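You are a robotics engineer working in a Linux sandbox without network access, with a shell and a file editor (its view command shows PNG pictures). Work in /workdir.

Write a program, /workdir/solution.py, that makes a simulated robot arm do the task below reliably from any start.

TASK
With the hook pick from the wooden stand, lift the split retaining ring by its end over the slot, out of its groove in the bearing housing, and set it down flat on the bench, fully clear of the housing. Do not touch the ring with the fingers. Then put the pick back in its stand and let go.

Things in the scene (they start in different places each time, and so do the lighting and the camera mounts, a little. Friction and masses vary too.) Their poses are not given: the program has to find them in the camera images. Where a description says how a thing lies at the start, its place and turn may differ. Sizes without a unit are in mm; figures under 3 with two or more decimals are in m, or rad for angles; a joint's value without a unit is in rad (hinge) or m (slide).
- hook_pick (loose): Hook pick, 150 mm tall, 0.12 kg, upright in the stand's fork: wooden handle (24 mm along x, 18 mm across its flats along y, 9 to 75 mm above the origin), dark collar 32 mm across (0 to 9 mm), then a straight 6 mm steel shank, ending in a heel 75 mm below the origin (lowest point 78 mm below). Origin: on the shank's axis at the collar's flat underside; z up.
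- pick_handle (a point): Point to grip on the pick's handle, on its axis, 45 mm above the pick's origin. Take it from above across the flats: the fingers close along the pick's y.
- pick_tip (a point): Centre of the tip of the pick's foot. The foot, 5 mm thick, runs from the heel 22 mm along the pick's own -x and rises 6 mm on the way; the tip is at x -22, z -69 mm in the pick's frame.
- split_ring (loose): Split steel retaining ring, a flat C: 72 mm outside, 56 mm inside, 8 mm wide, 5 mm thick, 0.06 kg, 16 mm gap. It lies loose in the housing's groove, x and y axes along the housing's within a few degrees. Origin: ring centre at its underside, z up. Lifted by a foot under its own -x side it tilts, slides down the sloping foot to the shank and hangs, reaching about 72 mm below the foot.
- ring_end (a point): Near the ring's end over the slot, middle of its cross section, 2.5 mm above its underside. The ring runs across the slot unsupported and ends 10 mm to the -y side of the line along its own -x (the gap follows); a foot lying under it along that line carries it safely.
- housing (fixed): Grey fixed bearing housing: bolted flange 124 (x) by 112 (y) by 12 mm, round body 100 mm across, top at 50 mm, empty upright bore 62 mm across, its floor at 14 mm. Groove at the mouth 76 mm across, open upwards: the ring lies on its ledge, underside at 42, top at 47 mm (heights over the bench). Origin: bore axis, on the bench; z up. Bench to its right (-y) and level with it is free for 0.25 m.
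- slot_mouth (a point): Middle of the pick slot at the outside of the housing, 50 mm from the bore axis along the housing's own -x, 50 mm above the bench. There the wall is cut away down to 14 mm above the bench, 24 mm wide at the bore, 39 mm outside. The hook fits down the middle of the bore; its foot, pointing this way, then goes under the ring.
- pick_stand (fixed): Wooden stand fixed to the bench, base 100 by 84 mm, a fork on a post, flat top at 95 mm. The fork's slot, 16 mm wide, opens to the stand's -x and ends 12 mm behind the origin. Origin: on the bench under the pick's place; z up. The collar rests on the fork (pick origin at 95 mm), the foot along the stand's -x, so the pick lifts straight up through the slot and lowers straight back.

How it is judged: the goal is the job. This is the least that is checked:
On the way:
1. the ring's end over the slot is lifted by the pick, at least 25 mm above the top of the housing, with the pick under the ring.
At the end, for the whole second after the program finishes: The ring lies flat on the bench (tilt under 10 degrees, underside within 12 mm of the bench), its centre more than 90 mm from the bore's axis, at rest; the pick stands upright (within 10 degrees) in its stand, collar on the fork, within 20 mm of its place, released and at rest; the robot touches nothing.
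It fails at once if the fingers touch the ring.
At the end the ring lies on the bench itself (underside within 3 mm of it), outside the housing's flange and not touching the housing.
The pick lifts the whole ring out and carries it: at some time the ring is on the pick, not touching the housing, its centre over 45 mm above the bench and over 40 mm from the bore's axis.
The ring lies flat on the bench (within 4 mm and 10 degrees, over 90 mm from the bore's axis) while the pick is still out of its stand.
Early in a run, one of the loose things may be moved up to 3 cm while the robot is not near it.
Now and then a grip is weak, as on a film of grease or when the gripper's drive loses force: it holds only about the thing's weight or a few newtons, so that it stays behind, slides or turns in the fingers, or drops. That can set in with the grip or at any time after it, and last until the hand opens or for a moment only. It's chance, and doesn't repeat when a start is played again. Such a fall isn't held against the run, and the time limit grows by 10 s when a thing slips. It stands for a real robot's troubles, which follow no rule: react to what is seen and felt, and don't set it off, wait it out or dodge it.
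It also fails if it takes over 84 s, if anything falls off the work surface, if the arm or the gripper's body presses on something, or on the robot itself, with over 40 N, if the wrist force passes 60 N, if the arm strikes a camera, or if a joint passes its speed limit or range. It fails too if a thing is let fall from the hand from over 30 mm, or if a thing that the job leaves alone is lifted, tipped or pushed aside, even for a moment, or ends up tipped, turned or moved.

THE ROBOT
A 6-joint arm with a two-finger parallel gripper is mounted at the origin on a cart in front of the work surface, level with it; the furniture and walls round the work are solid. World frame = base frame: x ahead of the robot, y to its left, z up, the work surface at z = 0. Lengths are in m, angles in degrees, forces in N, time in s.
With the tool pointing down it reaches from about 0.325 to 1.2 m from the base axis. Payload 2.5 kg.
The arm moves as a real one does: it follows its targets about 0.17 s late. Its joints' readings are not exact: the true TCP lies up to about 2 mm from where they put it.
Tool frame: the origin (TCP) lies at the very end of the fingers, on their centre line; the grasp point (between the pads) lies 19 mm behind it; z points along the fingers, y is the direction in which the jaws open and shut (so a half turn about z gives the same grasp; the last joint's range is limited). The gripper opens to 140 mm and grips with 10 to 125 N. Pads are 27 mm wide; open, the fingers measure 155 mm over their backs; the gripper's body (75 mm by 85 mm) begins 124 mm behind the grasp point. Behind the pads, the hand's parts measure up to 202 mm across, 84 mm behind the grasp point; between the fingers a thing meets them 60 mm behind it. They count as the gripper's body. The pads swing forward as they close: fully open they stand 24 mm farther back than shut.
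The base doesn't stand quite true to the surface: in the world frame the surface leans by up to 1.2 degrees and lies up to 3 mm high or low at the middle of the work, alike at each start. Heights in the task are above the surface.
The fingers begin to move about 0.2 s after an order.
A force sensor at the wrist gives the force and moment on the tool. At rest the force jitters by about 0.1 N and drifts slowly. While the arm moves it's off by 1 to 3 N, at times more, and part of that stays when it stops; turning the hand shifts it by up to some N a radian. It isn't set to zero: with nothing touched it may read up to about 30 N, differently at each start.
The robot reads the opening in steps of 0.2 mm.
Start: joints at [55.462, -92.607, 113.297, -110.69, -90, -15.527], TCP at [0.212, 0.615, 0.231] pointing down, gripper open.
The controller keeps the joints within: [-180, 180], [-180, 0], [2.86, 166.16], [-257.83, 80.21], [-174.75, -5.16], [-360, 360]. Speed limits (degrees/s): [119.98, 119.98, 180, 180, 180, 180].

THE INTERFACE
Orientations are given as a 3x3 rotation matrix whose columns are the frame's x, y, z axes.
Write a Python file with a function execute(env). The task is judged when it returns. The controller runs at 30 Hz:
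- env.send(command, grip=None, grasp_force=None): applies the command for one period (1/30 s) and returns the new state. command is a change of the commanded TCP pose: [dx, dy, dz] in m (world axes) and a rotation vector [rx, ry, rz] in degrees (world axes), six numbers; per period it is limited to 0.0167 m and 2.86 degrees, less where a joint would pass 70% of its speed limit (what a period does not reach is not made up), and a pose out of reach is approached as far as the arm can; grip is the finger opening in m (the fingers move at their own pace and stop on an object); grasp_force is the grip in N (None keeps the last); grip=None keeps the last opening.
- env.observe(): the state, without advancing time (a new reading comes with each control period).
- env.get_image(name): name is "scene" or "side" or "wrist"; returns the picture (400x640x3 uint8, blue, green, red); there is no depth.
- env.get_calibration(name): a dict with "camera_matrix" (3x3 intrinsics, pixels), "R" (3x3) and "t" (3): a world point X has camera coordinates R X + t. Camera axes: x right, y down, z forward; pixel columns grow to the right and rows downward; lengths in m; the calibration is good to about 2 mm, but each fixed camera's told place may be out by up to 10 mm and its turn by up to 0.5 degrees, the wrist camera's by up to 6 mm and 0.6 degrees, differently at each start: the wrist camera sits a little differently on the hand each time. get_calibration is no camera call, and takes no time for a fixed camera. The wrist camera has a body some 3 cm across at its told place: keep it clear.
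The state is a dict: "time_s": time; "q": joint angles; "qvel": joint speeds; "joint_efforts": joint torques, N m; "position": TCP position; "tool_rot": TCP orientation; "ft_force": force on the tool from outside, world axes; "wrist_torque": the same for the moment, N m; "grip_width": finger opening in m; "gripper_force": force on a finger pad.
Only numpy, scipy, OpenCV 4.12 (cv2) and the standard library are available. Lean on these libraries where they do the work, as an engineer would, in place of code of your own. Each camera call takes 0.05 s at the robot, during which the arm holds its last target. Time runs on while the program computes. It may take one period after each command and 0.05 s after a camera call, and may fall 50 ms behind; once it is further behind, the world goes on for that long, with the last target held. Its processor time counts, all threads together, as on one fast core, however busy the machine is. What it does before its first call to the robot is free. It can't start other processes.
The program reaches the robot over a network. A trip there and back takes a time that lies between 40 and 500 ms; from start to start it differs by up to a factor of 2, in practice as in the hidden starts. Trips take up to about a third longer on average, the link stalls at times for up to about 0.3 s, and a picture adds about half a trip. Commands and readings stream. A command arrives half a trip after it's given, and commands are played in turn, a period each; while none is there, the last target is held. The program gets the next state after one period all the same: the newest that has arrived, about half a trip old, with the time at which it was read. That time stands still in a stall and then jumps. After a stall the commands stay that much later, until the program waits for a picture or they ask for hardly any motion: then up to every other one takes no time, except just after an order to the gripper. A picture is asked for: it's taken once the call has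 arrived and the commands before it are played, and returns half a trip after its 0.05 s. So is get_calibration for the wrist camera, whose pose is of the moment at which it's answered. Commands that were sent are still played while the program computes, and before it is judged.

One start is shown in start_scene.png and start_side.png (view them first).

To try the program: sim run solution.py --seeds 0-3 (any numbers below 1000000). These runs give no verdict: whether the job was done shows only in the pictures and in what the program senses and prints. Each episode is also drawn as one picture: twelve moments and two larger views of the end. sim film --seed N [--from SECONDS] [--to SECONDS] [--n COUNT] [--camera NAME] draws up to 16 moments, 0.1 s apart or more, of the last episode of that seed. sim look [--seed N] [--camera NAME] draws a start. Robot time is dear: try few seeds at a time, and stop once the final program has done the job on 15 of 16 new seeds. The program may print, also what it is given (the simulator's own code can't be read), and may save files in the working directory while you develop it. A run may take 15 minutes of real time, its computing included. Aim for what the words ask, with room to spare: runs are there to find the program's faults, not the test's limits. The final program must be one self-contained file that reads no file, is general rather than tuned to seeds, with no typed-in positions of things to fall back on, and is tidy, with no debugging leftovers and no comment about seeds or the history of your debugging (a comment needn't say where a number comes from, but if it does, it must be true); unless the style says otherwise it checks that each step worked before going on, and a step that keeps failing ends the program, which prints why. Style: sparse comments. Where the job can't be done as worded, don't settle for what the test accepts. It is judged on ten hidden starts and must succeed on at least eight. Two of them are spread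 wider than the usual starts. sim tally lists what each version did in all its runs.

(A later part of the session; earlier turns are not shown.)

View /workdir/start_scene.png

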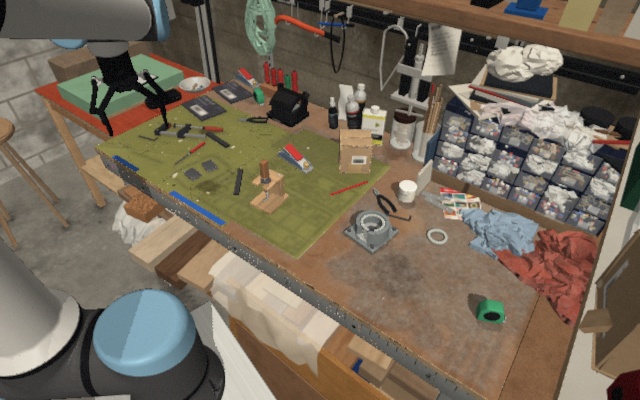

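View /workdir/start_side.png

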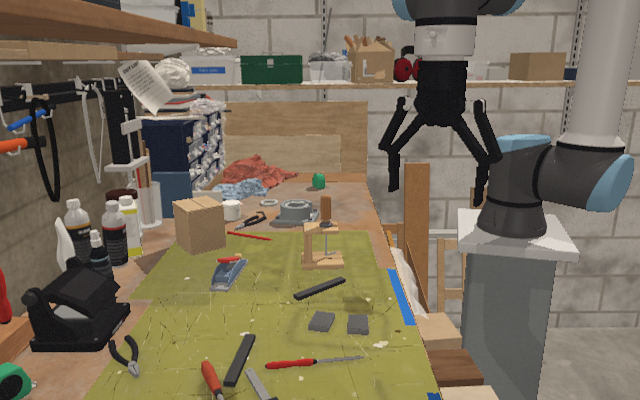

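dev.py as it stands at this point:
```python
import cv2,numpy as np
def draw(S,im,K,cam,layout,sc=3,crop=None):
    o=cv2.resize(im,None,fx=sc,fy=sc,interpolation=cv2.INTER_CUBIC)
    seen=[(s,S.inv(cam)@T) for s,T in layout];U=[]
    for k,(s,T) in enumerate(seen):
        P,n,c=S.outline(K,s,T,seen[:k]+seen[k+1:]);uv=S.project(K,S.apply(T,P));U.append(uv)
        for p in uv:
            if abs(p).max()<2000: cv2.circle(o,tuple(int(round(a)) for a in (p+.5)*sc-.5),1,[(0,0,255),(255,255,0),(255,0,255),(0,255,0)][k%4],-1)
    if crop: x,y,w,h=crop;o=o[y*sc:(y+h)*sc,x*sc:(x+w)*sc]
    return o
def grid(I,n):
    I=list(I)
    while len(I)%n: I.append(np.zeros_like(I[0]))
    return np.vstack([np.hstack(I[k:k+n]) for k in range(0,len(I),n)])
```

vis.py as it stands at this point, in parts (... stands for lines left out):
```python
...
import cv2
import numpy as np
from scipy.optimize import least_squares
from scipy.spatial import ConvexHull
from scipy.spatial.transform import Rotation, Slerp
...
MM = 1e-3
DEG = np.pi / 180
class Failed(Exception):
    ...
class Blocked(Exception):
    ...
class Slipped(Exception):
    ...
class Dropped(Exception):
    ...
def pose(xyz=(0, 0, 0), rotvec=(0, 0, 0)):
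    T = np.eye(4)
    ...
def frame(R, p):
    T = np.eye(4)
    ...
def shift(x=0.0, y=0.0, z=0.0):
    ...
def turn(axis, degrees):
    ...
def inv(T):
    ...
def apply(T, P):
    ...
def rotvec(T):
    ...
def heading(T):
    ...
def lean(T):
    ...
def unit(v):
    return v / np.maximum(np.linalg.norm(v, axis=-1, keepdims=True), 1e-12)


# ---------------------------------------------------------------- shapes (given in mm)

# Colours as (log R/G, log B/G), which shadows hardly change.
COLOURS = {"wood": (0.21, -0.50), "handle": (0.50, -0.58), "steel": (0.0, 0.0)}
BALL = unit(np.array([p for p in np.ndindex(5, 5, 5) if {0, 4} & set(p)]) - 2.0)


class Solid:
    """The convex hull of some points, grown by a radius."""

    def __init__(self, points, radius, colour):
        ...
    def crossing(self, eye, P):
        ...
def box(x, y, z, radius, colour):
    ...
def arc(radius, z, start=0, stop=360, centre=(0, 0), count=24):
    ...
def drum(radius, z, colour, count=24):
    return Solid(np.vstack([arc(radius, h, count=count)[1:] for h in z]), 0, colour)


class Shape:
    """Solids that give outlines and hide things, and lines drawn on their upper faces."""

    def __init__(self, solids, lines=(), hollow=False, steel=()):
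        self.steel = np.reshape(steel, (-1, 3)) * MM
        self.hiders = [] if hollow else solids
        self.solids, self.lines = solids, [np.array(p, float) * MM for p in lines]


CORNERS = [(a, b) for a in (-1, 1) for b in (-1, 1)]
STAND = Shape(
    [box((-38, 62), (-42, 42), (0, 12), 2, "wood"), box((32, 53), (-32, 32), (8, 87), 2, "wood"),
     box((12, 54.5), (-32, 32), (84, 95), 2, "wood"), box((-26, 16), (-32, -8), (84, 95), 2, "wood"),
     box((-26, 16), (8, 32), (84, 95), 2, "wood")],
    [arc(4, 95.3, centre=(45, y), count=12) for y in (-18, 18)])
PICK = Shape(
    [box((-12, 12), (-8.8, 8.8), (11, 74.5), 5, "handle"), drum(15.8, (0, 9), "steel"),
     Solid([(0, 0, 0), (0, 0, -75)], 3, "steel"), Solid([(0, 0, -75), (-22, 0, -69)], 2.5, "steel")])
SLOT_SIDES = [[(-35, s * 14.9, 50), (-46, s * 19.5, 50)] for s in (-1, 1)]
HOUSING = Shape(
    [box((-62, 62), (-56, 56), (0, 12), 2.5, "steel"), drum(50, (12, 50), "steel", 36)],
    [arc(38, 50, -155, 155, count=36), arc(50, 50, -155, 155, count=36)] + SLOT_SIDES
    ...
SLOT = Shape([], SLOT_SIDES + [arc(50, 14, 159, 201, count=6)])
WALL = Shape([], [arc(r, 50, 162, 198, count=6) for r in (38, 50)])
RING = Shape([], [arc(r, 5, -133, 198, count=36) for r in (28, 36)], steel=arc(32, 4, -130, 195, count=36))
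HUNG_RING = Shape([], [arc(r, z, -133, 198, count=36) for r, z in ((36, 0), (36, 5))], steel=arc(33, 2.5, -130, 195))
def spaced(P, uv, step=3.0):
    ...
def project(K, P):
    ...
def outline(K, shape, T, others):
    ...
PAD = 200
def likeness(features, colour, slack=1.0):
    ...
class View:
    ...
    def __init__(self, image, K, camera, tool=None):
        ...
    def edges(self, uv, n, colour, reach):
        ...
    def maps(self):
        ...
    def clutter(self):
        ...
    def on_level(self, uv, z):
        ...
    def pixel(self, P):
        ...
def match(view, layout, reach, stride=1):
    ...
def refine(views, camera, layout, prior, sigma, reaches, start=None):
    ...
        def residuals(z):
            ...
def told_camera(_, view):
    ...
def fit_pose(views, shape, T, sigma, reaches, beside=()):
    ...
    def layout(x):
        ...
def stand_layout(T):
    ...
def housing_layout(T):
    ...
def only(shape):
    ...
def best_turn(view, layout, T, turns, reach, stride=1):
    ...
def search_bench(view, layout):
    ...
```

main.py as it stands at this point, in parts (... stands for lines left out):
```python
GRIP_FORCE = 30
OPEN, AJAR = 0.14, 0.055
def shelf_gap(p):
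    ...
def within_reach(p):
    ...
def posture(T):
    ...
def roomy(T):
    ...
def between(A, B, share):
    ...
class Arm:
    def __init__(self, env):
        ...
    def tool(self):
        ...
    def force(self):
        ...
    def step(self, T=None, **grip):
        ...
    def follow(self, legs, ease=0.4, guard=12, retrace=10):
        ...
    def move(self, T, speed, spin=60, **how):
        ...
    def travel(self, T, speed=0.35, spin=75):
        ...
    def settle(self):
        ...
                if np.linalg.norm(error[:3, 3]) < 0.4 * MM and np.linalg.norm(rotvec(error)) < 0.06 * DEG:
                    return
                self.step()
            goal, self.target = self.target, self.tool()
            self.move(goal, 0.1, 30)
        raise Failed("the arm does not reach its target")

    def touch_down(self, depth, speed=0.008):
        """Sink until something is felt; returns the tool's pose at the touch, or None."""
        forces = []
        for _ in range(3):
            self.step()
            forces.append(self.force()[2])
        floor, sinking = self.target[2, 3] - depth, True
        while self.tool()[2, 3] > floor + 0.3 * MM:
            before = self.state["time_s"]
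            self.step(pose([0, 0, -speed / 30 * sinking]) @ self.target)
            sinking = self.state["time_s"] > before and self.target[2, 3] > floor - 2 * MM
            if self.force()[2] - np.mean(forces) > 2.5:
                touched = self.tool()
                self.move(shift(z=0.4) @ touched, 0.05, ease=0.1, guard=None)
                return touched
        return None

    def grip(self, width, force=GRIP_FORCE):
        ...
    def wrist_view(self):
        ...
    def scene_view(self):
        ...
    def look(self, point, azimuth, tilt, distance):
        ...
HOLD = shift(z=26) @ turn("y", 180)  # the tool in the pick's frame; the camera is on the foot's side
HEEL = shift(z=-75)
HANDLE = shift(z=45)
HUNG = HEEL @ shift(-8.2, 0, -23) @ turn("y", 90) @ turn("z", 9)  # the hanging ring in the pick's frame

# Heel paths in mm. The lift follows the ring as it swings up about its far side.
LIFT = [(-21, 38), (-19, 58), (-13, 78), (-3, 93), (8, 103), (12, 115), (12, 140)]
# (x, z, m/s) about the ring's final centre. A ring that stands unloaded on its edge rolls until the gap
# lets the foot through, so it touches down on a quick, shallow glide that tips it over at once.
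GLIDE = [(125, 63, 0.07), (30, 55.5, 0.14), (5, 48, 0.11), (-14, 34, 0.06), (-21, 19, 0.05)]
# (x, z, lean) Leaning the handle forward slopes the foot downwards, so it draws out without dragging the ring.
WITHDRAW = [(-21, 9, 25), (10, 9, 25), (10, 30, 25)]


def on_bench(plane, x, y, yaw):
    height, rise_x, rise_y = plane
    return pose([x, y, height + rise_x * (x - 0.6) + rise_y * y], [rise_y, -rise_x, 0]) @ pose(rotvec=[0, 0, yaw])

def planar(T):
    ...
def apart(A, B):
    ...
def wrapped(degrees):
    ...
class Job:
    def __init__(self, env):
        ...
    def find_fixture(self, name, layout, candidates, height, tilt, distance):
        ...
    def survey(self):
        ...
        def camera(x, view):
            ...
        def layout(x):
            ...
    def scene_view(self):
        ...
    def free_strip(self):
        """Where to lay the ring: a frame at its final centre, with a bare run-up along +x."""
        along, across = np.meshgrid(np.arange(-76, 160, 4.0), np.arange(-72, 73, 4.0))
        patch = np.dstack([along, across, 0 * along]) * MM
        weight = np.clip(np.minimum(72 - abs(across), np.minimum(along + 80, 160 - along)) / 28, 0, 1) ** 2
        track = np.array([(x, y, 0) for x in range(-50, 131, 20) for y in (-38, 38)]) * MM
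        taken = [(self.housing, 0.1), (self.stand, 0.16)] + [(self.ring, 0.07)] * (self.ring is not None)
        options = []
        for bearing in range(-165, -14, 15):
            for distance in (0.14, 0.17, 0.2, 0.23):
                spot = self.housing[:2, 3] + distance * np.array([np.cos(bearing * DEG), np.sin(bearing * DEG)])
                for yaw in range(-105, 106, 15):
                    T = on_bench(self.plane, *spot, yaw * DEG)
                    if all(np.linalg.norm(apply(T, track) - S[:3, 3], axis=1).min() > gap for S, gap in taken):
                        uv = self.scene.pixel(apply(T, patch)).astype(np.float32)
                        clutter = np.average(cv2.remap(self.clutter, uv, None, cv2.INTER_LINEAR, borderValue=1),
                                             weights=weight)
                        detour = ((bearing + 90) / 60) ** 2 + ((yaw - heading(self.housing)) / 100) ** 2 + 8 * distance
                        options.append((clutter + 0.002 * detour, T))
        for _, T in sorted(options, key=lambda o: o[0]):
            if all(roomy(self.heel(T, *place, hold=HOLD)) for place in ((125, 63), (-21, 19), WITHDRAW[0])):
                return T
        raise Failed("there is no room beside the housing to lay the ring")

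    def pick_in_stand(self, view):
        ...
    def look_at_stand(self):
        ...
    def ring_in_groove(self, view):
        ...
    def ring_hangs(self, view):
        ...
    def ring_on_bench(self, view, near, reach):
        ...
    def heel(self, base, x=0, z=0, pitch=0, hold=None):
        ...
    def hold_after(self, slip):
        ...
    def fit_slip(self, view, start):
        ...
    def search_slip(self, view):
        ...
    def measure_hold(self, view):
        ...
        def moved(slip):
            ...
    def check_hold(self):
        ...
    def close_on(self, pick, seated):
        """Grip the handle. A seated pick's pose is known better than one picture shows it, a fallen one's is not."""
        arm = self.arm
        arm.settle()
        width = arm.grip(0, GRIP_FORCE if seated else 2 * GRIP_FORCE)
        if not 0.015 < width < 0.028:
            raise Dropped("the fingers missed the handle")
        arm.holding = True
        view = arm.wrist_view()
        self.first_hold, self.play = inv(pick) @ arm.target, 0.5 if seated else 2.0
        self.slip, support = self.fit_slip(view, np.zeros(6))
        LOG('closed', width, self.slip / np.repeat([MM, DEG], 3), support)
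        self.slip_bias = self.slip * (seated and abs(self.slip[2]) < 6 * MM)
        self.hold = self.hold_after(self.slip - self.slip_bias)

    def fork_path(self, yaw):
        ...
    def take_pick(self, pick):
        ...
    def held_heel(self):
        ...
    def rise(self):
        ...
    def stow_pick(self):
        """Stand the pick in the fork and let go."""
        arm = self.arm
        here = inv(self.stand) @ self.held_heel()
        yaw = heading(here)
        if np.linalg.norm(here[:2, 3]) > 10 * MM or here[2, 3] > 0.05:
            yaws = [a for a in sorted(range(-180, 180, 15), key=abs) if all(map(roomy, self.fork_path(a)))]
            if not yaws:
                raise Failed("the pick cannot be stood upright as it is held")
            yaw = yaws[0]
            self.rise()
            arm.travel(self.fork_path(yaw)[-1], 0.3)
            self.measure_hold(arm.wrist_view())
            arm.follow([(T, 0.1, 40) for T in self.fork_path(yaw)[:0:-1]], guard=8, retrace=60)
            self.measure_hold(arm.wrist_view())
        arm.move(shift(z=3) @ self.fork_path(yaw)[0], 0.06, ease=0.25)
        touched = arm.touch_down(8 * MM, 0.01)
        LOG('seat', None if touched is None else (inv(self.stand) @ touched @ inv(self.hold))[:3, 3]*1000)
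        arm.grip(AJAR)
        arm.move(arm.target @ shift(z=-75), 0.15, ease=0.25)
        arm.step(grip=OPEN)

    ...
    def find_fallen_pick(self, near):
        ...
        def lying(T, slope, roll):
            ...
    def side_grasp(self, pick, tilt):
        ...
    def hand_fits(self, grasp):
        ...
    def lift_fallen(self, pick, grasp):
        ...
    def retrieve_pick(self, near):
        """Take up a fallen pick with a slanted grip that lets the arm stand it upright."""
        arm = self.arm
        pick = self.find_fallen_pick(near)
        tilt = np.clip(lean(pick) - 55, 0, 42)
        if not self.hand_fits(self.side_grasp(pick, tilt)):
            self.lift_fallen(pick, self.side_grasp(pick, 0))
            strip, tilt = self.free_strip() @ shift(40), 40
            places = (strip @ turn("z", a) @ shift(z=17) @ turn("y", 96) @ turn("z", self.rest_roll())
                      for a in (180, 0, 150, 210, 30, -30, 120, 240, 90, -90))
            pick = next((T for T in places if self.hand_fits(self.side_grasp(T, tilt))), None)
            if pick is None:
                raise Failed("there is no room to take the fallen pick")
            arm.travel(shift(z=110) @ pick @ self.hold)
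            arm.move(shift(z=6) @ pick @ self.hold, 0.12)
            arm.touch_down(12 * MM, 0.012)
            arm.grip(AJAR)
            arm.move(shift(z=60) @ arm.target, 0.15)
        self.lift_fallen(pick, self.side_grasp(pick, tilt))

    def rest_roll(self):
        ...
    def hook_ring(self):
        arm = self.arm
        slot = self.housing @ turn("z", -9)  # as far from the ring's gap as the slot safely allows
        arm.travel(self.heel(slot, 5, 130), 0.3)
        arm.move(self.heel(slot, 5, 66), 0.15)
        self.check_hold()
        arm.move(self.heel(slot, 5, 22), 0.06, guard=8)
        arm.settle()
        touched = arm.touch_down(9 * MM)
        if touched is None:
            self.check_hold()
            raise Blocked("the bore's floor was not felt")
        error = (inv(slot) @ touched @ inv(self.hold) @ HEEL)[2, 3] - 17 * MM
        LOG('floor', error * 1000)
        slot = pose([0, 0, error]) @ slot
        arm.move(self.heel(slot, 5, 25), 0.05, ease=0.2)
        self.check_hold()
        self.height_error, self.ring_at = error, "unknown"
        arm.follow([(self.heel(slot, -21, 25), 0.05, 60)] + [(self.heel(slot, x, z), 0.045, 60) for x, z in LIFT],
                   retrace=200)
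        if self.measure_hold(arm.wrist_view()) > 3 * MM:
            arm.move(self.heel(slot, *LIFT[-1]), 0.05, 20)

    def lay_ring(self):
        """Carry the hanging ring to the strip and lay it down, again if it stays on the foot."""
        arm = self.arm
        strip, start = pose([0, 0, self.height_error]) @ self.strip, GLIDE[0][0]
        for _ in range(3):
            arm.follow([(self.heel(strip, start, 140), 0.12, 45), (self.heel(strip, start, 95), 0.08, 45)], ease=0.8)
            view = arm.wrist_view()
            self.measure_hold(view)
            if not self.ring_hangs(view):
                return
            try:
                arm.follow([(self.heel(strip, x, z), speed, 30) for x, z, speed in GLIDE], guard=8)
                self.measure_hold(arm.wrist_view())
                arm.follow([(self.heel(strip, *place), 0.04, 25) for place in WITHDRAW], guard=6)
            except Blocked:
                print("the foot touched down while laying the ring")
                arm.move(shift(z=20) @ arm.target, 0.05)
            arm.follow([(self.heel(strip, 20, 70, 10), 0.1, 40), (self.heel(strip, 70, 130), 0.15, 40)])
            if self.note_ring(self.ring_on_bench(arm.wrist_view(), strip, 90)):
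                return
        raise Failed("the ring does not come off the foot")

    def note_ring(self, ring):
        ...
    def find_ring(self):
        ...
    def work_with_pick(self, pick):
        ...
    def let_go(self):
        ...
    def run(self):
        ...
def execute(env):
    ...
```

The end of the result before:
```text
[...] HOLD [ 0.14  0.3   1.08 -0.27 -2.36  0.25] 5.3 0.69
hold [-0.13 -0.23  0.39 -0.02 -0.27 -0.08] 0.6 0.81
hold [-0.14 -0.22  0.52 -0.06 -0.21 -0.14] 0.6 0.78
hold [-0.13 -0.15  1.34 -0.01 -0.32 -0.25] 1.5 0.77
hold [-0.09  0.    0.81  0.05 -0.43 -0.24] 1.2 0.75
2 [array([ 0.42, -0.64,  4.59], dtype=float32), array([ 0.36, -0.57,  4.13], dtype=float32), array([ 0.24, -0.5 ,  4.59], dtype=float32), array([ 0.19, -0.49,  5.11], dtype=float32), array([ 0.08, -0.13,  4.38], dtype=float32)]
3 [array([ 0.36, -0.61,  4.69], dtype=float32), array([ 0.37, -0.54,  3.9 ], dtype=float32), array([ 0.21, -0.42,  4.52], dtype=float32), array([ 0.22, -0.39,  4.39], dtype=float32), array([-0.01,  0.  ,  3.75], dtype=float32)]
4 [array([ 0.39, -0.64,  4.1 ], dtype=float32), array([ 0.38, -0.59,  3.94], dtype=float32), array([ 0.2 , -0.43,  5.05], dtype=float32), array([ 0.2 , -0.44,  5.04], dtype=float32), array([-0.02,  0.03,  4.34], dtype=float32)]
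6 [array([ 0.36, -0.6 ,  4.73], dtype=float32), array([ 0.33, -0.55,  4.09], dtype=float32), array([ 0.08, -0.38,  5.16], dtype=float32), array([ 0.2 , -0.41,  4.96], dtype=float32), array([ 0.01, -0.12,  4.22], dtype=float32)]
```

```bash
cd /workdir; sed -i 's/"wood": (0.21, -0.50), "handle": (0.50, -0.58)/"wood": (0.20, -0.46), "handle": (0.39, -0.59)/' vis.py; cat vis.py main.py tail.py > devsol.py; sim run devsol.py --seeds 5-8 | cut -c1-190
```

```text
seed 5: ran (46.59 s, 1.64 s of it while the program computed)
  peaks (forces smoothed over 0.04 s; joint_speed as a share of its limit): {'wrist_N': 26.23, 'joint_speed': 0.44}
  printed:
    3.3 stand 0.6127681136131287 -12.0
    5.5 housing 0.619171679019928 -24.0
    7.8 side 0
    10.3 fit [  -2.5     2.23    0.76   -4.12   -1.48   -2.19   -0.21    0.44   -2.51   -0.32    1.07    3.19   -1.54   11.45   -9.89  478.37  279.88 -186.41  643.58  -51.03 -383.39
        1.38    1.96   39.08   -0.04    0.02] [0.99 0.93 0.38 0.   0.   0.   0.8  0.89 0.   0.   0.85 0.88 1.   0.89 0.83 0.82 0.88 0.97 0.93 0.72]
    10.5 strip [ -36.23 -135.23    0.92] -14.997429344342592
    10.5 in stand [ 1.67  1.95 -0.01] 2.318746377827981 0.8673469387755102
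    13.0 closed 0.017404 [ 0.07 -0.29 -4.73  0.11  0.13 -0.04] 1.0
    13.9 hold [ 0.03  0.06 -0.15  0.05 -0.05  0.01] 0.2 0.98
    18.0 hold [-0.08  0.06  0.19  0.05 -0.21 -0.03] 0.4 0.69
    20.4 floor 0.9586263120923422
    21.3 hold [-0.06  0.09 -0.05  0.12  0.12 -0.05] 0.3 0.72
    25.4 hold [-0.13  0.09  0.21 -0.01 -0.08  0.  ] 0.2 0.67
    28.4 hold [-0.07  0.06  0.19 -0.1  -0.2   0.02] 0.5 0.77
    28.5 hangs 0.537670373916626
    31.4 hold [-0.09  0.06  0.2  -0.16 -0.16  0.02] 0.5 0.8
    36.5 on bench [-1.01 -0.77  1.11] 1.0104070250570782 0.005021910869627194 0.9936609819900891
    39.4 hold [-0.06  0.08  0.2  -0.06 -0.14  0.2 ] 0.4 1.0
    41.2 hold [-0.04  0.12 -0.04 -0.05 -0.05  0.14] 0.2 0.98
    42.5 seat [-0.06 -0.06 94.98]
    45.3 in stand [-0.06  0.41 -0.01] -0.16504698638002394 0.900990099009901
    done: the ring lies on the bench and the pick is back in its stand
    d/r7.pkl
seed 6: ran (81.63 s, 2.18 s of it while the program computed)
  peaks (forces smoothed over 0.04 s; joint_speed as a share of its limit): {'wrist_N': 38.11, 'joint_speed': 0.46}
  printed:
    3.4 stand 0.6068050265312195 16.0
    5.7 housing 0.6310012340545654 0.0
    8.0 side 0
    10.5 fit [ -2.07  -2.9    4.6   -0.98  -1.12   5.43   0.52   4.52  -1.36  -3.72   1.97   3.29  -0.12   9.05  -9.85 463.93 257.18 246.89 579.44 -76.79  16.38  -0.53   2.13  53.15
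      -0.2    0.06] [0.99 0.99 0.94 0.88 0.   0.   0.8  0.9  0.13 0.   0.85 0.9  1.   0.87 0.91 0.26 0.95 0.94 0.93 0.87]
    10.8 strip [   0.   -140.      1.38] 0.00255412997111433
    10.9 in stand [-0.28  2.14  0.02] 2.7785899804297927 0.849791732488894
    13.4 closed 0.017404 [ 0.02 -0.11 -4.99  0.13  0.04 -0.04] 0.9841269841269841
    14.4 hold [ 0.02  0.05 -0.07  0.04  0.    0.06] 0.1 0.98
    18.6 hold [-0.07 -0.03  0.02 -0.01  0.09 -0.07] 0.3 0.76
    21.3 floor 1.1324461876851406
    21.6 s: the hand met something
    25.1 hold [-0.01  0.07  0.11 -0.06  0.08  0.05] 0.3 0.98
    27.0 hold [ 0.01  0.1  -0.14 -0.04  0.11  0.12] 0.3 1.0
    28.4 seat [-0.08  0.02 94.95]
    31.2 in stand [-0.17  0.6   0.01] -0.09460756267233375 0.8514851485148515
    33.7 closed 0.017404 [ 0.02 -0.09 -4.71  0.13  0.12  0.05] 0.9838709677419355
    34.7 hold [ 0.    0.03 -0.08  0.02 -0.03 -0.03] 0.1 1.0
    39.0 hold [-0.06 -0.04 -0.02 -0.03  0.11 -0.15] 0.3 0.74
    41.6 floor 1.1116335613649415
    41.9 s: the hand met something
    45.5 hold [ 0.04  0.08  0.33 -0.02  0.21  0.01] 0.5 1.0
    47.4 hold [ 0.02  0.05 -0.17 -0.02  0.12  0.03] 0.3 1.0
    49.0 seat [-0.03  0.01 94.96]
    51.9 in stand [-0.11  0.71  0.01] -0.021158320246179505 0.8613861386138614
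    54.4 closed 0.017404 [ 0.02 -0.15 -5.38  0.13  0.08  0.04] 0.984375
    55.4 hold [ 0.05  0.15 -4.61 -0.13 -0.09  0.02] 4.6 1.0
    55.8 HOLD [ 0.05  0.15 -4.61 -0.13 -0.09  0.02] 4.6 1.05
    55.4 s: the pick moved in the fingers
    57.1 seat [-0.11  0.01 95.26]
    59.9 in stand [-0.06  0.28  0.  ] -0.26568648092938096 0.8514851485148515
    62.5 closed 0.017404 [ 0.03 -0.11 -5.43  0.12  0.16  0.01] 0.9841269841269841
    63.5 hold [ 0.01  0.03 -0.05  0.04 -0.01  0.06] 0.1 0.98
    67.6 hold [-0.09 -0.03  0.22 -0.04  0.11 -0.08] 0.4 0.74
    70.3 floor 1.1125512998878262
    70.6 s: the hand met something
    74.0 hold [-0.    0.03  0.21 -0.03  0.1   0.01] 0.3 0.97
    75.9 hold [ 0.02  0.05 -0.15 -0.    0.06  0.09] 0.2 0.98
    77.3 seat [-0.13  0.03 94.99]
    80.2 in stand [-0.09  0.69  0.01] -0.01401489721508153 0.8415841584158416
    stopped: the ring could not be hooked
    d/r8.pkl
seed 7: stopped at 84.00 s: out of time (84.0 s, 1.62 s of it while the program computed)
  peaks (forces smoothed over 0.04 s; joint_speed as a share of its limit): {'wrist_N': 26.9, 'joint_speed': 0.45}
  printed:
    3.4 stand 0.7027831077575684 -8.0
    5.5 housing 0.6080875396728516 -44.0
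    7.9 side 0
    10.2 fit [   2.49   -0.78    1.06    3.11   -7.45    5.43    3.14   -2.98   -1.86   -0.63    1.45   -5.5     1.01    7.37   -9.4   564.29  294.83 -150.51  604.58  -31.02 -803.67
        0.49   -0.02   13.37   -0.24    0.1 ] [0.98 0.94 0.89 0.9  0.   0.   0.74 0.73 0.91 0.   0.85 0.87 1.   0.86 0.91 0.95 0.94 0.97 0.83 0.76]
    10.5 strip [   0.  -170.     1.6] 0.001985027408653699
    10.5 in stand [ 0.53 -0.02 -0.01] 0.3206832629099783 0.8613861386138614
    13.3 closed 0.017404 [ 0.17  0.02 -2.97  0.19 -0.45 -0.01] 1.0
    14.3 hold [-0.01  0.03 -0.18  0.03 -0.07 -0.03] 0.2 1.0
    18.4 hold [-0.09 -0.01  0.21  0.01 -0.12 -0.03] 0.3 0.9
    20.8 floor 1.1374138792117072
    21.1 s: the hand met something
    24.4 hold [ 0.01  0.07  0.31  0.05  0.02 -0.09] 0.3 1.0
    26.3 hold [ 0.    0.02 -0.13  0.04 -0.07 -0.04] 0.2 1.0
    27.7 seat [ 0.01 -0.04 94.97]
    30.5 in stand [0.12 0.82 0.01] -0.3468342816546649 0.8316831683168316
    33.0 closed 0.017404 [ 0.15 -0.01 -3.47  0.16 -0.42  0.06] 1.0
    34.0 hold [-0.    0.02 -0.12  0.02 -0.03 -0.03] 0.1 1.0
    38.0 hold [-0.06  0.04  0.18  0.03 -0.12 -0.05] 0.3 0.9
    40.5 floor 1.0892571797931212
    40.8 s: the hand met something
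    44.3 hold [ 0.    0.01 -0.18  0.04  0.02 -0.18] 0.2 1.0
    46.2 hold [-0.01  0.   -0.19  0.05  0.06 -0.08] 0.3 1.0
    47.6 seat [-0.05 -0.05 94.94]
    50.4 in stand [-0.58  0.8   0.01] 0.01955691161376539 0.86
    52.9 closed 0.017404 [ 0.16  0.04 -2.64  0.15 -0.53 -0.01] 1.0
    53.9 hold [ 0.    0.03 -0.28  0.03 -0.09 -0.02] 0.3 1.0
    58.0 hold [-0.09  0.    0.08  0.02 -0.14 -0.04] 0.2 0.9
    60.4 floor 1.07335136690416
    60.7 s: the hand met something
    64.1 hold [ 0.01  0.04  0.03  0.06  0.03 -0.1 ] 0.1 1.0
    66.0 hold [ 0.01  0.02 -0.23  0.06 -0.06 -0.04] 0.3 1.0
    67.4 seat [ 0.08  0.02 94.94]
    70.1 in stand [0.24 0.8  0.01] -0.47182478169195174 0.8415841584158416
    72.6 closed 0.017404 [ 0.16 -0.01 -3.34  0.15 -0.38  0.04] 1.0
    73.6 hold [-0.01  0.04 -0.22  0.04 -0.06 -0.02] 0.3 1.0
    77.7 hold [-0.08  0.05  0.09  0.05 -0.14 -0.05] 0.2 0.9
    80.2 floor 1.1699191977538048
    80.5 s: the hand met something
    83.8 hold [-0.01  0.01 -0.26  0.04 -0.09 -0.12] 0.3 1.0
    d/r10.pkl
seed 8: stopped at 84.00 s: out of time (84.0 s, 1.64 s of it while the program computed)
  peaks (forces smoothed over 0.04 s; joint_speed as a share of its limit): {'wrist_N': 30.59, 'joint_speed': 0.49}
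  printed:
    3.3 stand 0.6409388780593872 -8.0
    5.3 housing 0.6158889532089233 -12.0
    7.6 side 0
    9.9 fit [   1.81   -3.2     0.8    -2.08   -5.94   -6.44   -4.      1.2    -5.45   -1.16   -3.57    2.54   -0.17    8.6    -8.19  473.22  278.9  -167.52  499.33  -27.49 -206.86
        0.31   -1.21   10.01   -0.31    0.21] [1.   0.94 0.95 0.97 0.   0.   0.78 0.94 0.95 0.61 0.85 0.9  1.   0.87 0.92 0.98 0.89 0.97 0.93 0.89]
    10.2 strip [  44.   -164.21    1.72] 0.0020176368153353905
    10.2 in stand [ 0.64 -1.25 -0.01] -0.18786008499885248 0.87
    12.9 closed 0.017404 [ 0.05 -0.22 -3.74  0.13 -0.4   0.16] 0.9666666666666667
    13.8 hold [ 0.02  0.03 -0.12  0.02  0.   -0.06] 0.1 0.98
    17.9 hold [-0.05 -0.    0.08 -0.02  0.03 -0.04] 0.1 0.78
    20.3 floor 1.2747742876239865
    20.5 s: the hand met something
    23.9 hold [ 0.    0.02  0.07  0.05  0.02 -0.2 ] 0.1 0.97
    25.7 hold [ 0.    0.02 -0.1   0.02  0.03 -0.06] 0.1 0.98
    27.1 seat [ 0.   -0.08 94.91]
    29.9 in stand [-0.29  0.55  0.01] 0.005814305919550497 0.8316831683168316
    32.3 closed 0.017404 [ 0.07 -0.15 -3.21  0.17 -0.4   0.19] 1.0
    33.3 hold [ 0.02  0.02 -0.1  -0.04  0.04  0.01] 0.2 0.97
    37.2 hold [-0.05  0.01 -0.11 -0.06 -0.   -0.06] 0.2 0.78
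    39.6 floor 1.2828450681094672
    39.8 s: the hand met something
    43.2 hold [ 0.   -0.02 -0.34 -0.02 -0.   -0.18] 0.3 0.97
    45.0 hold [ 0.01  0.02 -0.15 -0.02  0.1  -0.02] 0.3 0.97
    46.4 seat [ 0.02 -0.03 94.94]
    49.2 in stand [-0.31  0.56  0.01] 0.07017503126920825 0.8316831683168316
    51.7 closed 0.017404 [ 0.07 -0.1  -3.09  0.2  -0.39  0.22] 0.9827586206896551
    52.7 hold [-0.   -0.   -0.08 -0.05  0.04 -0.02] 0.2 0.98
    56.8 hold [-0.06 -0.02 -0.15 -0.09  0.01 -0.05] 0.2 0.79
    59.2 floor 1.2809016590499405
    59.5 s: the hand met something
    62.8 hold [ 0.03  0.05  0.18 -0.01  0.16 -0.25] 0.4 1.0
    64.6 hold [ 0.03  0.03 -0.14 -0.02  0.07 -0.06] 0.2 0.97
    66.0 seat [ 0.12  0.01 94.98]
    68.8 in stand [0.07 0.54 0.01] -0.118943356337842 0.83
    71.2 closed 0.017404 [ 0.04 -0.21 -3.55  0.16 -0.41  0.25] 0.9827586206896551
    72.2 hold [ 0.05  0.08 -0.17 -0.01  0.09 -0.04] 0.2 0.98
    76.2 hold [-0.03  0.04 -0.06 -0.06  0.07 -0.14] 0.3 0.79
    78.5 floor 1.297893448125906
    78.9 s: the hand met something
    82.2 hold [ 0.01  0.03 -0.07 -0.02  0.05 -0.25] 0.1 0.97
    d/r9.pkl
seed 5 drawn, picture: /workdir/pics/film_12_5.png
seed 6 drawn, picture: /workdir/pics/film_12_6.png
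seed 7 drawn, picture: /workdir/pics/film_12_7.png
seed 8 drawn, picture: /workdir/pics/film_12_8.png
4 run
```

```bash
cd /workdir; python3 - <<'E'
s=open('vis.py').read()
s=s.replace("box((-12, 12), (-8.8, 8.8), (11, 74.5), 5,","box((-11.6, 11.6), (-8.6, 8.6), (11, 74), 5.5,")
open('vis.py','w').write(s)
s=open('main.py').read()
a=s.index("        arm.move(self.heel(slot, 5, 22)");b=s.index("        if self.measure_hold(arm.wrist_view()) > 3 * MM:\n            arm.move(self.heel(slot")
s=s[:a]+'''        arm.move(self.heel(slot, 5, 26), 0.06, guard=8)
        self.check_hold()
        self.ring_at = "unknown"
        arm.follow([(self.heel(slot, -21, 26), 0.05, 60)] + [(self.heel(slot, x, z), 0.045, 60) for x, z in LIFT],
                   guard=8, retrace=200)
'''+s[b:]
s=s.replace("strip, start = pose([0, 0, self.height_error]) @ self.strip, GLIDE[0][0]","strip, start = self.strip, GLIDE[0][0]")
s=s.replace("GLIDE = [(125, 63, 0.07), (30, 55.5, 0.14), (5, 48, 0.11), (-14, 34, 0.06), (-21, 19, 0.05)]","GLIDE = [(125, 64.5, 0.07), (30, 57, 0.14), (5, 49.5, 0.11), (-14, 35, 0.06), (-21, 20, 0.05)]")
s=s.replace("WITHDRAW = [(-21, 9, 25), (10, 9, 25)","WITHDRAW = [(-21, 10.5, 25), (10, 10.5, 25)")
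s=s.replace("((125, 63), (-21, 19), WITHDRAW[0])","(GLIDE[0][:2], GLIDE[-1][:2], WITHDRAW[0])")
a=s.index("    def touch_down");b=s.index("    def grip(")
s=s[:a]+'''    def touch_down(self, depth):
        """Creep down, by depth at most, until something is felt."""
        self.settle()
        rest, floor, sinking = self.force()[2], self.target[2, 3] - depth, True
        while self.target[2, 3] > floor:
            before = self.state["time_s"]
            self.step(shift(z=-0.12 * sinking) @ self.target)
            sinking = self.state["time_s"] > before
            if self.force()[2] - rest > 2:
                self.step(shift(z=0.3) @ self.tool())
                return

'''+s[b:]
a=s.index("        arm.move(shift(z=3) @ self.fork_path(yaw)[0]");b=s.index("        arm.grip(AJAR)\n        arm.move(arm.target @ shift(z=-75)")
s=s[:a]+'''        if np.array_equal(self.slip, self.slip_bias):
            arm.move(shift(z=0.6) @ self.fork_path(yaw)[0], 0.05, ease=0.3, guard=None)
            arm.settle()
        else:
            arm.move(shift(z=4) @ self.fork_path(yaw)[0], 0.03, ease=0.25)
            arm.touch_down(8 * MM)
        LOG('seat', (inv(self.stand) @ arm.target @ inv(self.hold))[:3, 3]*1000)
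'''+s[b:]
s=s.replace("self.slip * (seated and abs(self.slip[2]) < 6 * MM)","self.slip * seated")
s=s.replace("arm.move(shift(z=6) @ pick @ self.hold, 0.12)\n            arm.touch_down(12 * MM, 0.012)","arm.move(shift(z=4) @ pick @ self.hold, 0.1)\n            arm.touch_down(5 * MM)")
s=s.replace(", ease=0.3, guard=None)",", ease=0.3)")
open('main.py','w').write(s)
E
cat vis.py main.py tail.py > devsol.py; sim run devsol.py --seeds 6-8 | cut -c1-190
```

```text
seed 6: ran (45.68 s, 1.61 s of it while the program computed)
  peaks (forces smoothed over 0.04 s; joint_speed as a share of its limit): {'wrist_N': 2.83, 'joint_speed': 0.45}
  printed:
    3.4 stand 0.6163790225982666 16.0
    5.7 housing 0.6310012340545654 0.0
    8.1 side 0
    10.5 fit [ -2.13  -2.98   4.53  -1.18  -1.04   5.44   0.65   4.64  -1.24  -3.62   1.84   3.04  -0.04   8.53  -9.79 463.86 257.14 247.38 579.41 -76.8   16.42  -0.59   2.11  41.77
      -0.22   0.05] [0.99 0.97 0.94 0.88 0.   0.   0.81 0.9  0.13 0.   0.86 0.91 1.   0.93 0.92 0.23 0.96 0.94 0.93 0.87]
    10.8 strip [   0.   -140.      1.37] 0.0023930455951985613
    10.8 in stand [-0.43  2.09  0.02] 1.8268929945205405 0.9274975616152924
    13.4 closed 0.017404 [-0.16 -0.12 -2.49  0.06  0.3  -0.02] 1.0
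    14.4 hold [ 0.01  0.03 -0.    0.03  0.02  0.06] 0.0 1.0
    18.6 hold [ 0.01  0.02 -0.18 -0.01  0.24 -0.07] 0.5 0.75
    20.1 hold [ 0.09  0.05 -0.44  0.06  0.52 -0.08] 1.1 0.8
    24.4 hold [ 0.08  0.05 -0.32 -0.13  0.35 -0.03] 0.8 0.67
    27.6 hold [ 0.01  0.04  0.06 -0.16 -0.05  0.01] 0.4 0.82
    27.7 hangs 0.5812764167785645
    30.6 hold [ 0.01  0.05  0.06 -0.17 -0.02  0.14] 0.4 0.86
    35.7 on bench [-0.18 -0.33  0.84] 1.0730825370556445 0.004411569611815222 1.0
    38.7 hold [ 0.04  0.08  0.27 -0.13 -0.08  0.05] 0.5 0.98
    40.5 hold [ 0.02  0.04  0.04 -0.13 -0.08  0.06] 0.4 1.0
    41.5 seat [ 0.   -0.01 95.6 ]
    44.3 in stand [0.   0.55 0.01] 0.13564914819841944 0.92
    done: the ring lies on the bench and the pick is back in its stand
    d/r13.pkl
seed 7: ran (45.32 s, 1.66 s of it while the program computed)
  peaks (forces smoothed over 0.04 s; joint_speed as a share of its limit): {'wrist_N': 2.77, 'joint_speed': 0.45}
  printed:
    3.4 stand 0.7143934965133667 -8.0
    5.6 housing 0.6079800128936768 -44.0
    7.9 side 0
    10.3 fit [   2.36   -0.87    1.29    3.06   -7.15    5.5     3.14   -2.83   -1.8    -0.64    1.42   -5.55    0.75    7.49   -9.04  564.28  294.86 -150.29  604.62  -30.99 -803.53
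        0.38    0.     16.83   -0.25    0.11] [0.98 0.93 0.9  0.9  0.   0.   0.74 0.74 0.9  0.   0.85 0.87 1.   0.93 0.92 0.94 0.91 0.97 0.83 0.76]
    10.6 strip [   0.   -170.      1.54] 0.0019402619391045328
    10.6 in stand [ 0.31 -0.04 -0.  ] 0.3146083414412344 0.9387755102040817
    13.3 closed 0.017404 [-0.04 -0.05 -0.76  0.08 -0.24 -0.05] 0.9830508474576272
    14.3 hold [ 0.02  0.   -0.14  0.02 -0.01  0.01] 0.2 0.98
    18.4 hold [-0.03 -0.01  0.02 -0.01  0.   -0.05] 0.0 0.88
    19.9 hold [ 0.01  0.05 -0.26  0.03  0.31 -0.08] 0.7 0.77
    24.1 hold [ 0.    0.1  -0.16 -0.19  0.02  0.04] 0.5 0.65
    27.4 hold [ 0.02  0.1  -0.28 -0.19 -0.01  0.01] 0.6 0.81
    27.5 hangs 0.5586286783218384
    30.5 hold [ 0.05  0.1  -0.27 -0.19  0.03  0.11] 0.6 0.84
    35.6 on bench [ 1.08 -1.15  0.86] 0.7616873874923206 0.0036035967211798794 0.9977118121690987
    38.3 hold [ 0.05  0.1  -0.21 -0.12 -0.07 -0.01] 0.5 0.97
    40.2 hold [ 0.04  0.11 -0.25 -0.13 -0.06  0.08] 0.5 0.97
    41.0 seat [ 0.01 -0.   95.6 ]
    44.0 in stand [-0.1  0.5  0. ] -0.028475138020786408 0.9387755102040817
    done: the ring lies on the bench and the pick is back in its stand
    d/r11.pkl
seed 8: ran (44.67 s, 1.6 s of it while the program computed)
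  peaks (forces smoothed over 0.04 s; joint_speed as a share of its limit): {'wrist_N': 2.41, 'joint_speed': 0.49}
  printed:
    3.2 stand 0.6444608569145203 -8.0
    5.2 housing 0.6171555519104004 -12.0
    7.6 side 0
    9.9 fit [   1.71   -3.17    0.85   -2.05   -5.73   -6.4    -3.81    1.32   -5.37   -1.04   -3.63    3.07   -0.21    8.67   -7.92  473.26  278.9  -167.76  499.36  -27.51 -207.12
        0.2    -1.19   11.58   -0.31    0.23] [1.   0.95 0.95 0.97 0.   0.   0.79 0.94 0.96 0.62 0.85 0.89 1.   0.93 0.92 0.98 0.89 1.   0.91 0.89]
    10.1 strip [  44.   -164.21    1.68] 0.0019668056406128543
    10.1 in stand [ 0.34 -1.23 -0.01] -0.2286499501304006 0.9285714285714286
    12.8 closed 0.017404 [-0.1  -0.21 -1.18  0.03 -0.01  0.02] 1.0
    13.7 hold [ 0.02  0.   -0.01  0.01  0.01  0.01] 0.0 1.0
    17.8 hold [-0.03 -0.02 -0.02  0.01  0.04  0.05] 0.1 0.77
    19.2 hold [ 0.02  0.02 -0.22  0.05  0.46 -0.1 ] 1.0 0.75
    23.5 hold [-0.05  0.09 -0.13 -0.07  0.14 -0.1 ] 0.4 0.61
    27.2 hold [-0.02  0.06 -0.01 -0.09 -0.01  0.  ] 0.3 0.82
    27.3 hangs 0.5213658213615417
    30.1 hold [ 0.    0.1  -0.13 -0.08  0.04 -0.01] 0.3 0.82
    35.3 on bench [ 0.28 -1.7   1.32] 1.2251281088567145 0.004736038892953452 0.9868437711857567
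    37.9 hold [ 0.04  0.1   0.14 -0.06 -0.01 -0.1 ] 0.3 0.98
    39.7 hold [ 0.05  0.06 -0.1  -0.09 -0.02  0.1 ] 0.3 0.97
    40.6 seat [ 0.01 -0.   95.6 ]
    43.3 in stand [-0.17  0.44 -0.  ] 0.26743389936171774 0.898989898989899
    done: the ring lies on the bench and the pick is back in its stand
    d/r12.pkl
seed 6 drawn, picture: /workdir/pics/film_15_6.png
seed 7 drawn, picture: /workdir/pics/film_15_7.png
seed 8 drawn, picture: /workdir/pics/film_15_8.png
3 run
```

View /workdir/pics/film_15_8.png

```bash
cd /workdir; sim film --seed 8 --from 28 --to 34 --n 16 --camera wrist; sim film --seed 7 --from 20.5 --to 23.8 --n 16 --camera wrist;python3 -c "
import cv2,numpy as np,glob,os
from dev import *
I=[]
for f in sorted(glob.glob('pics/part*'),key=os.path.getmtime)[-2:]:
  a=cv2.imread(f)
  I+=[cv2.resize(a[225*r+65:225*r+145,300*c+100:300*c+180],None,fx=3,fy=3,interpolation=cv2.INTER_CUBIC) for r in range(4) for c in range(4)]
cv2.imwrite('m.png',grid(I,8))"
```

View /workdir/m.png

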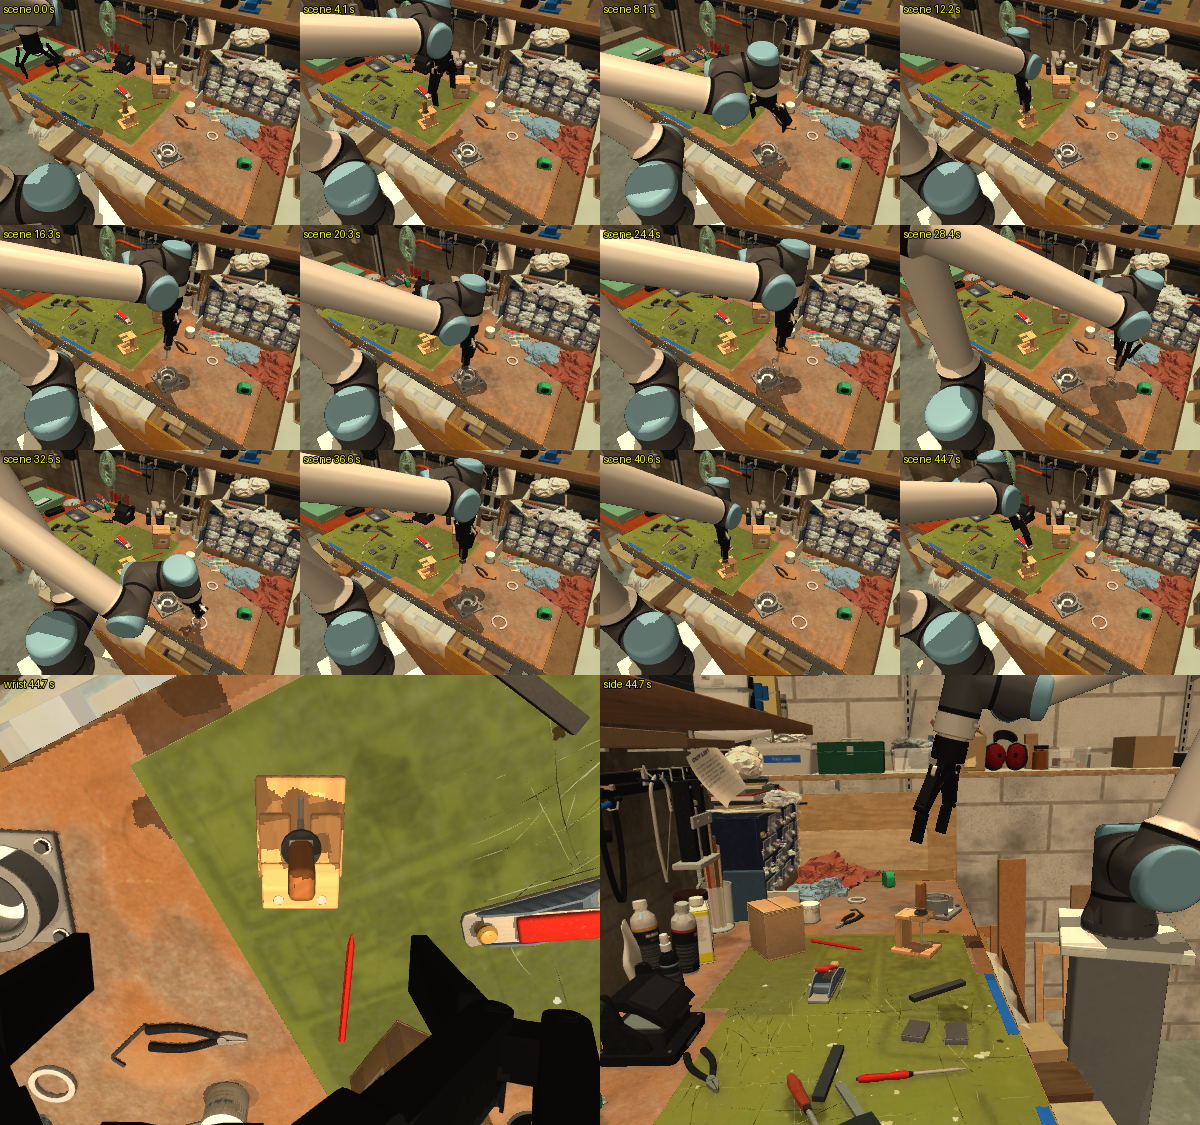

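```text
picture: /workdir/pics/part_5_8.png
picture: /workdir/pics/part_6_7.png
```

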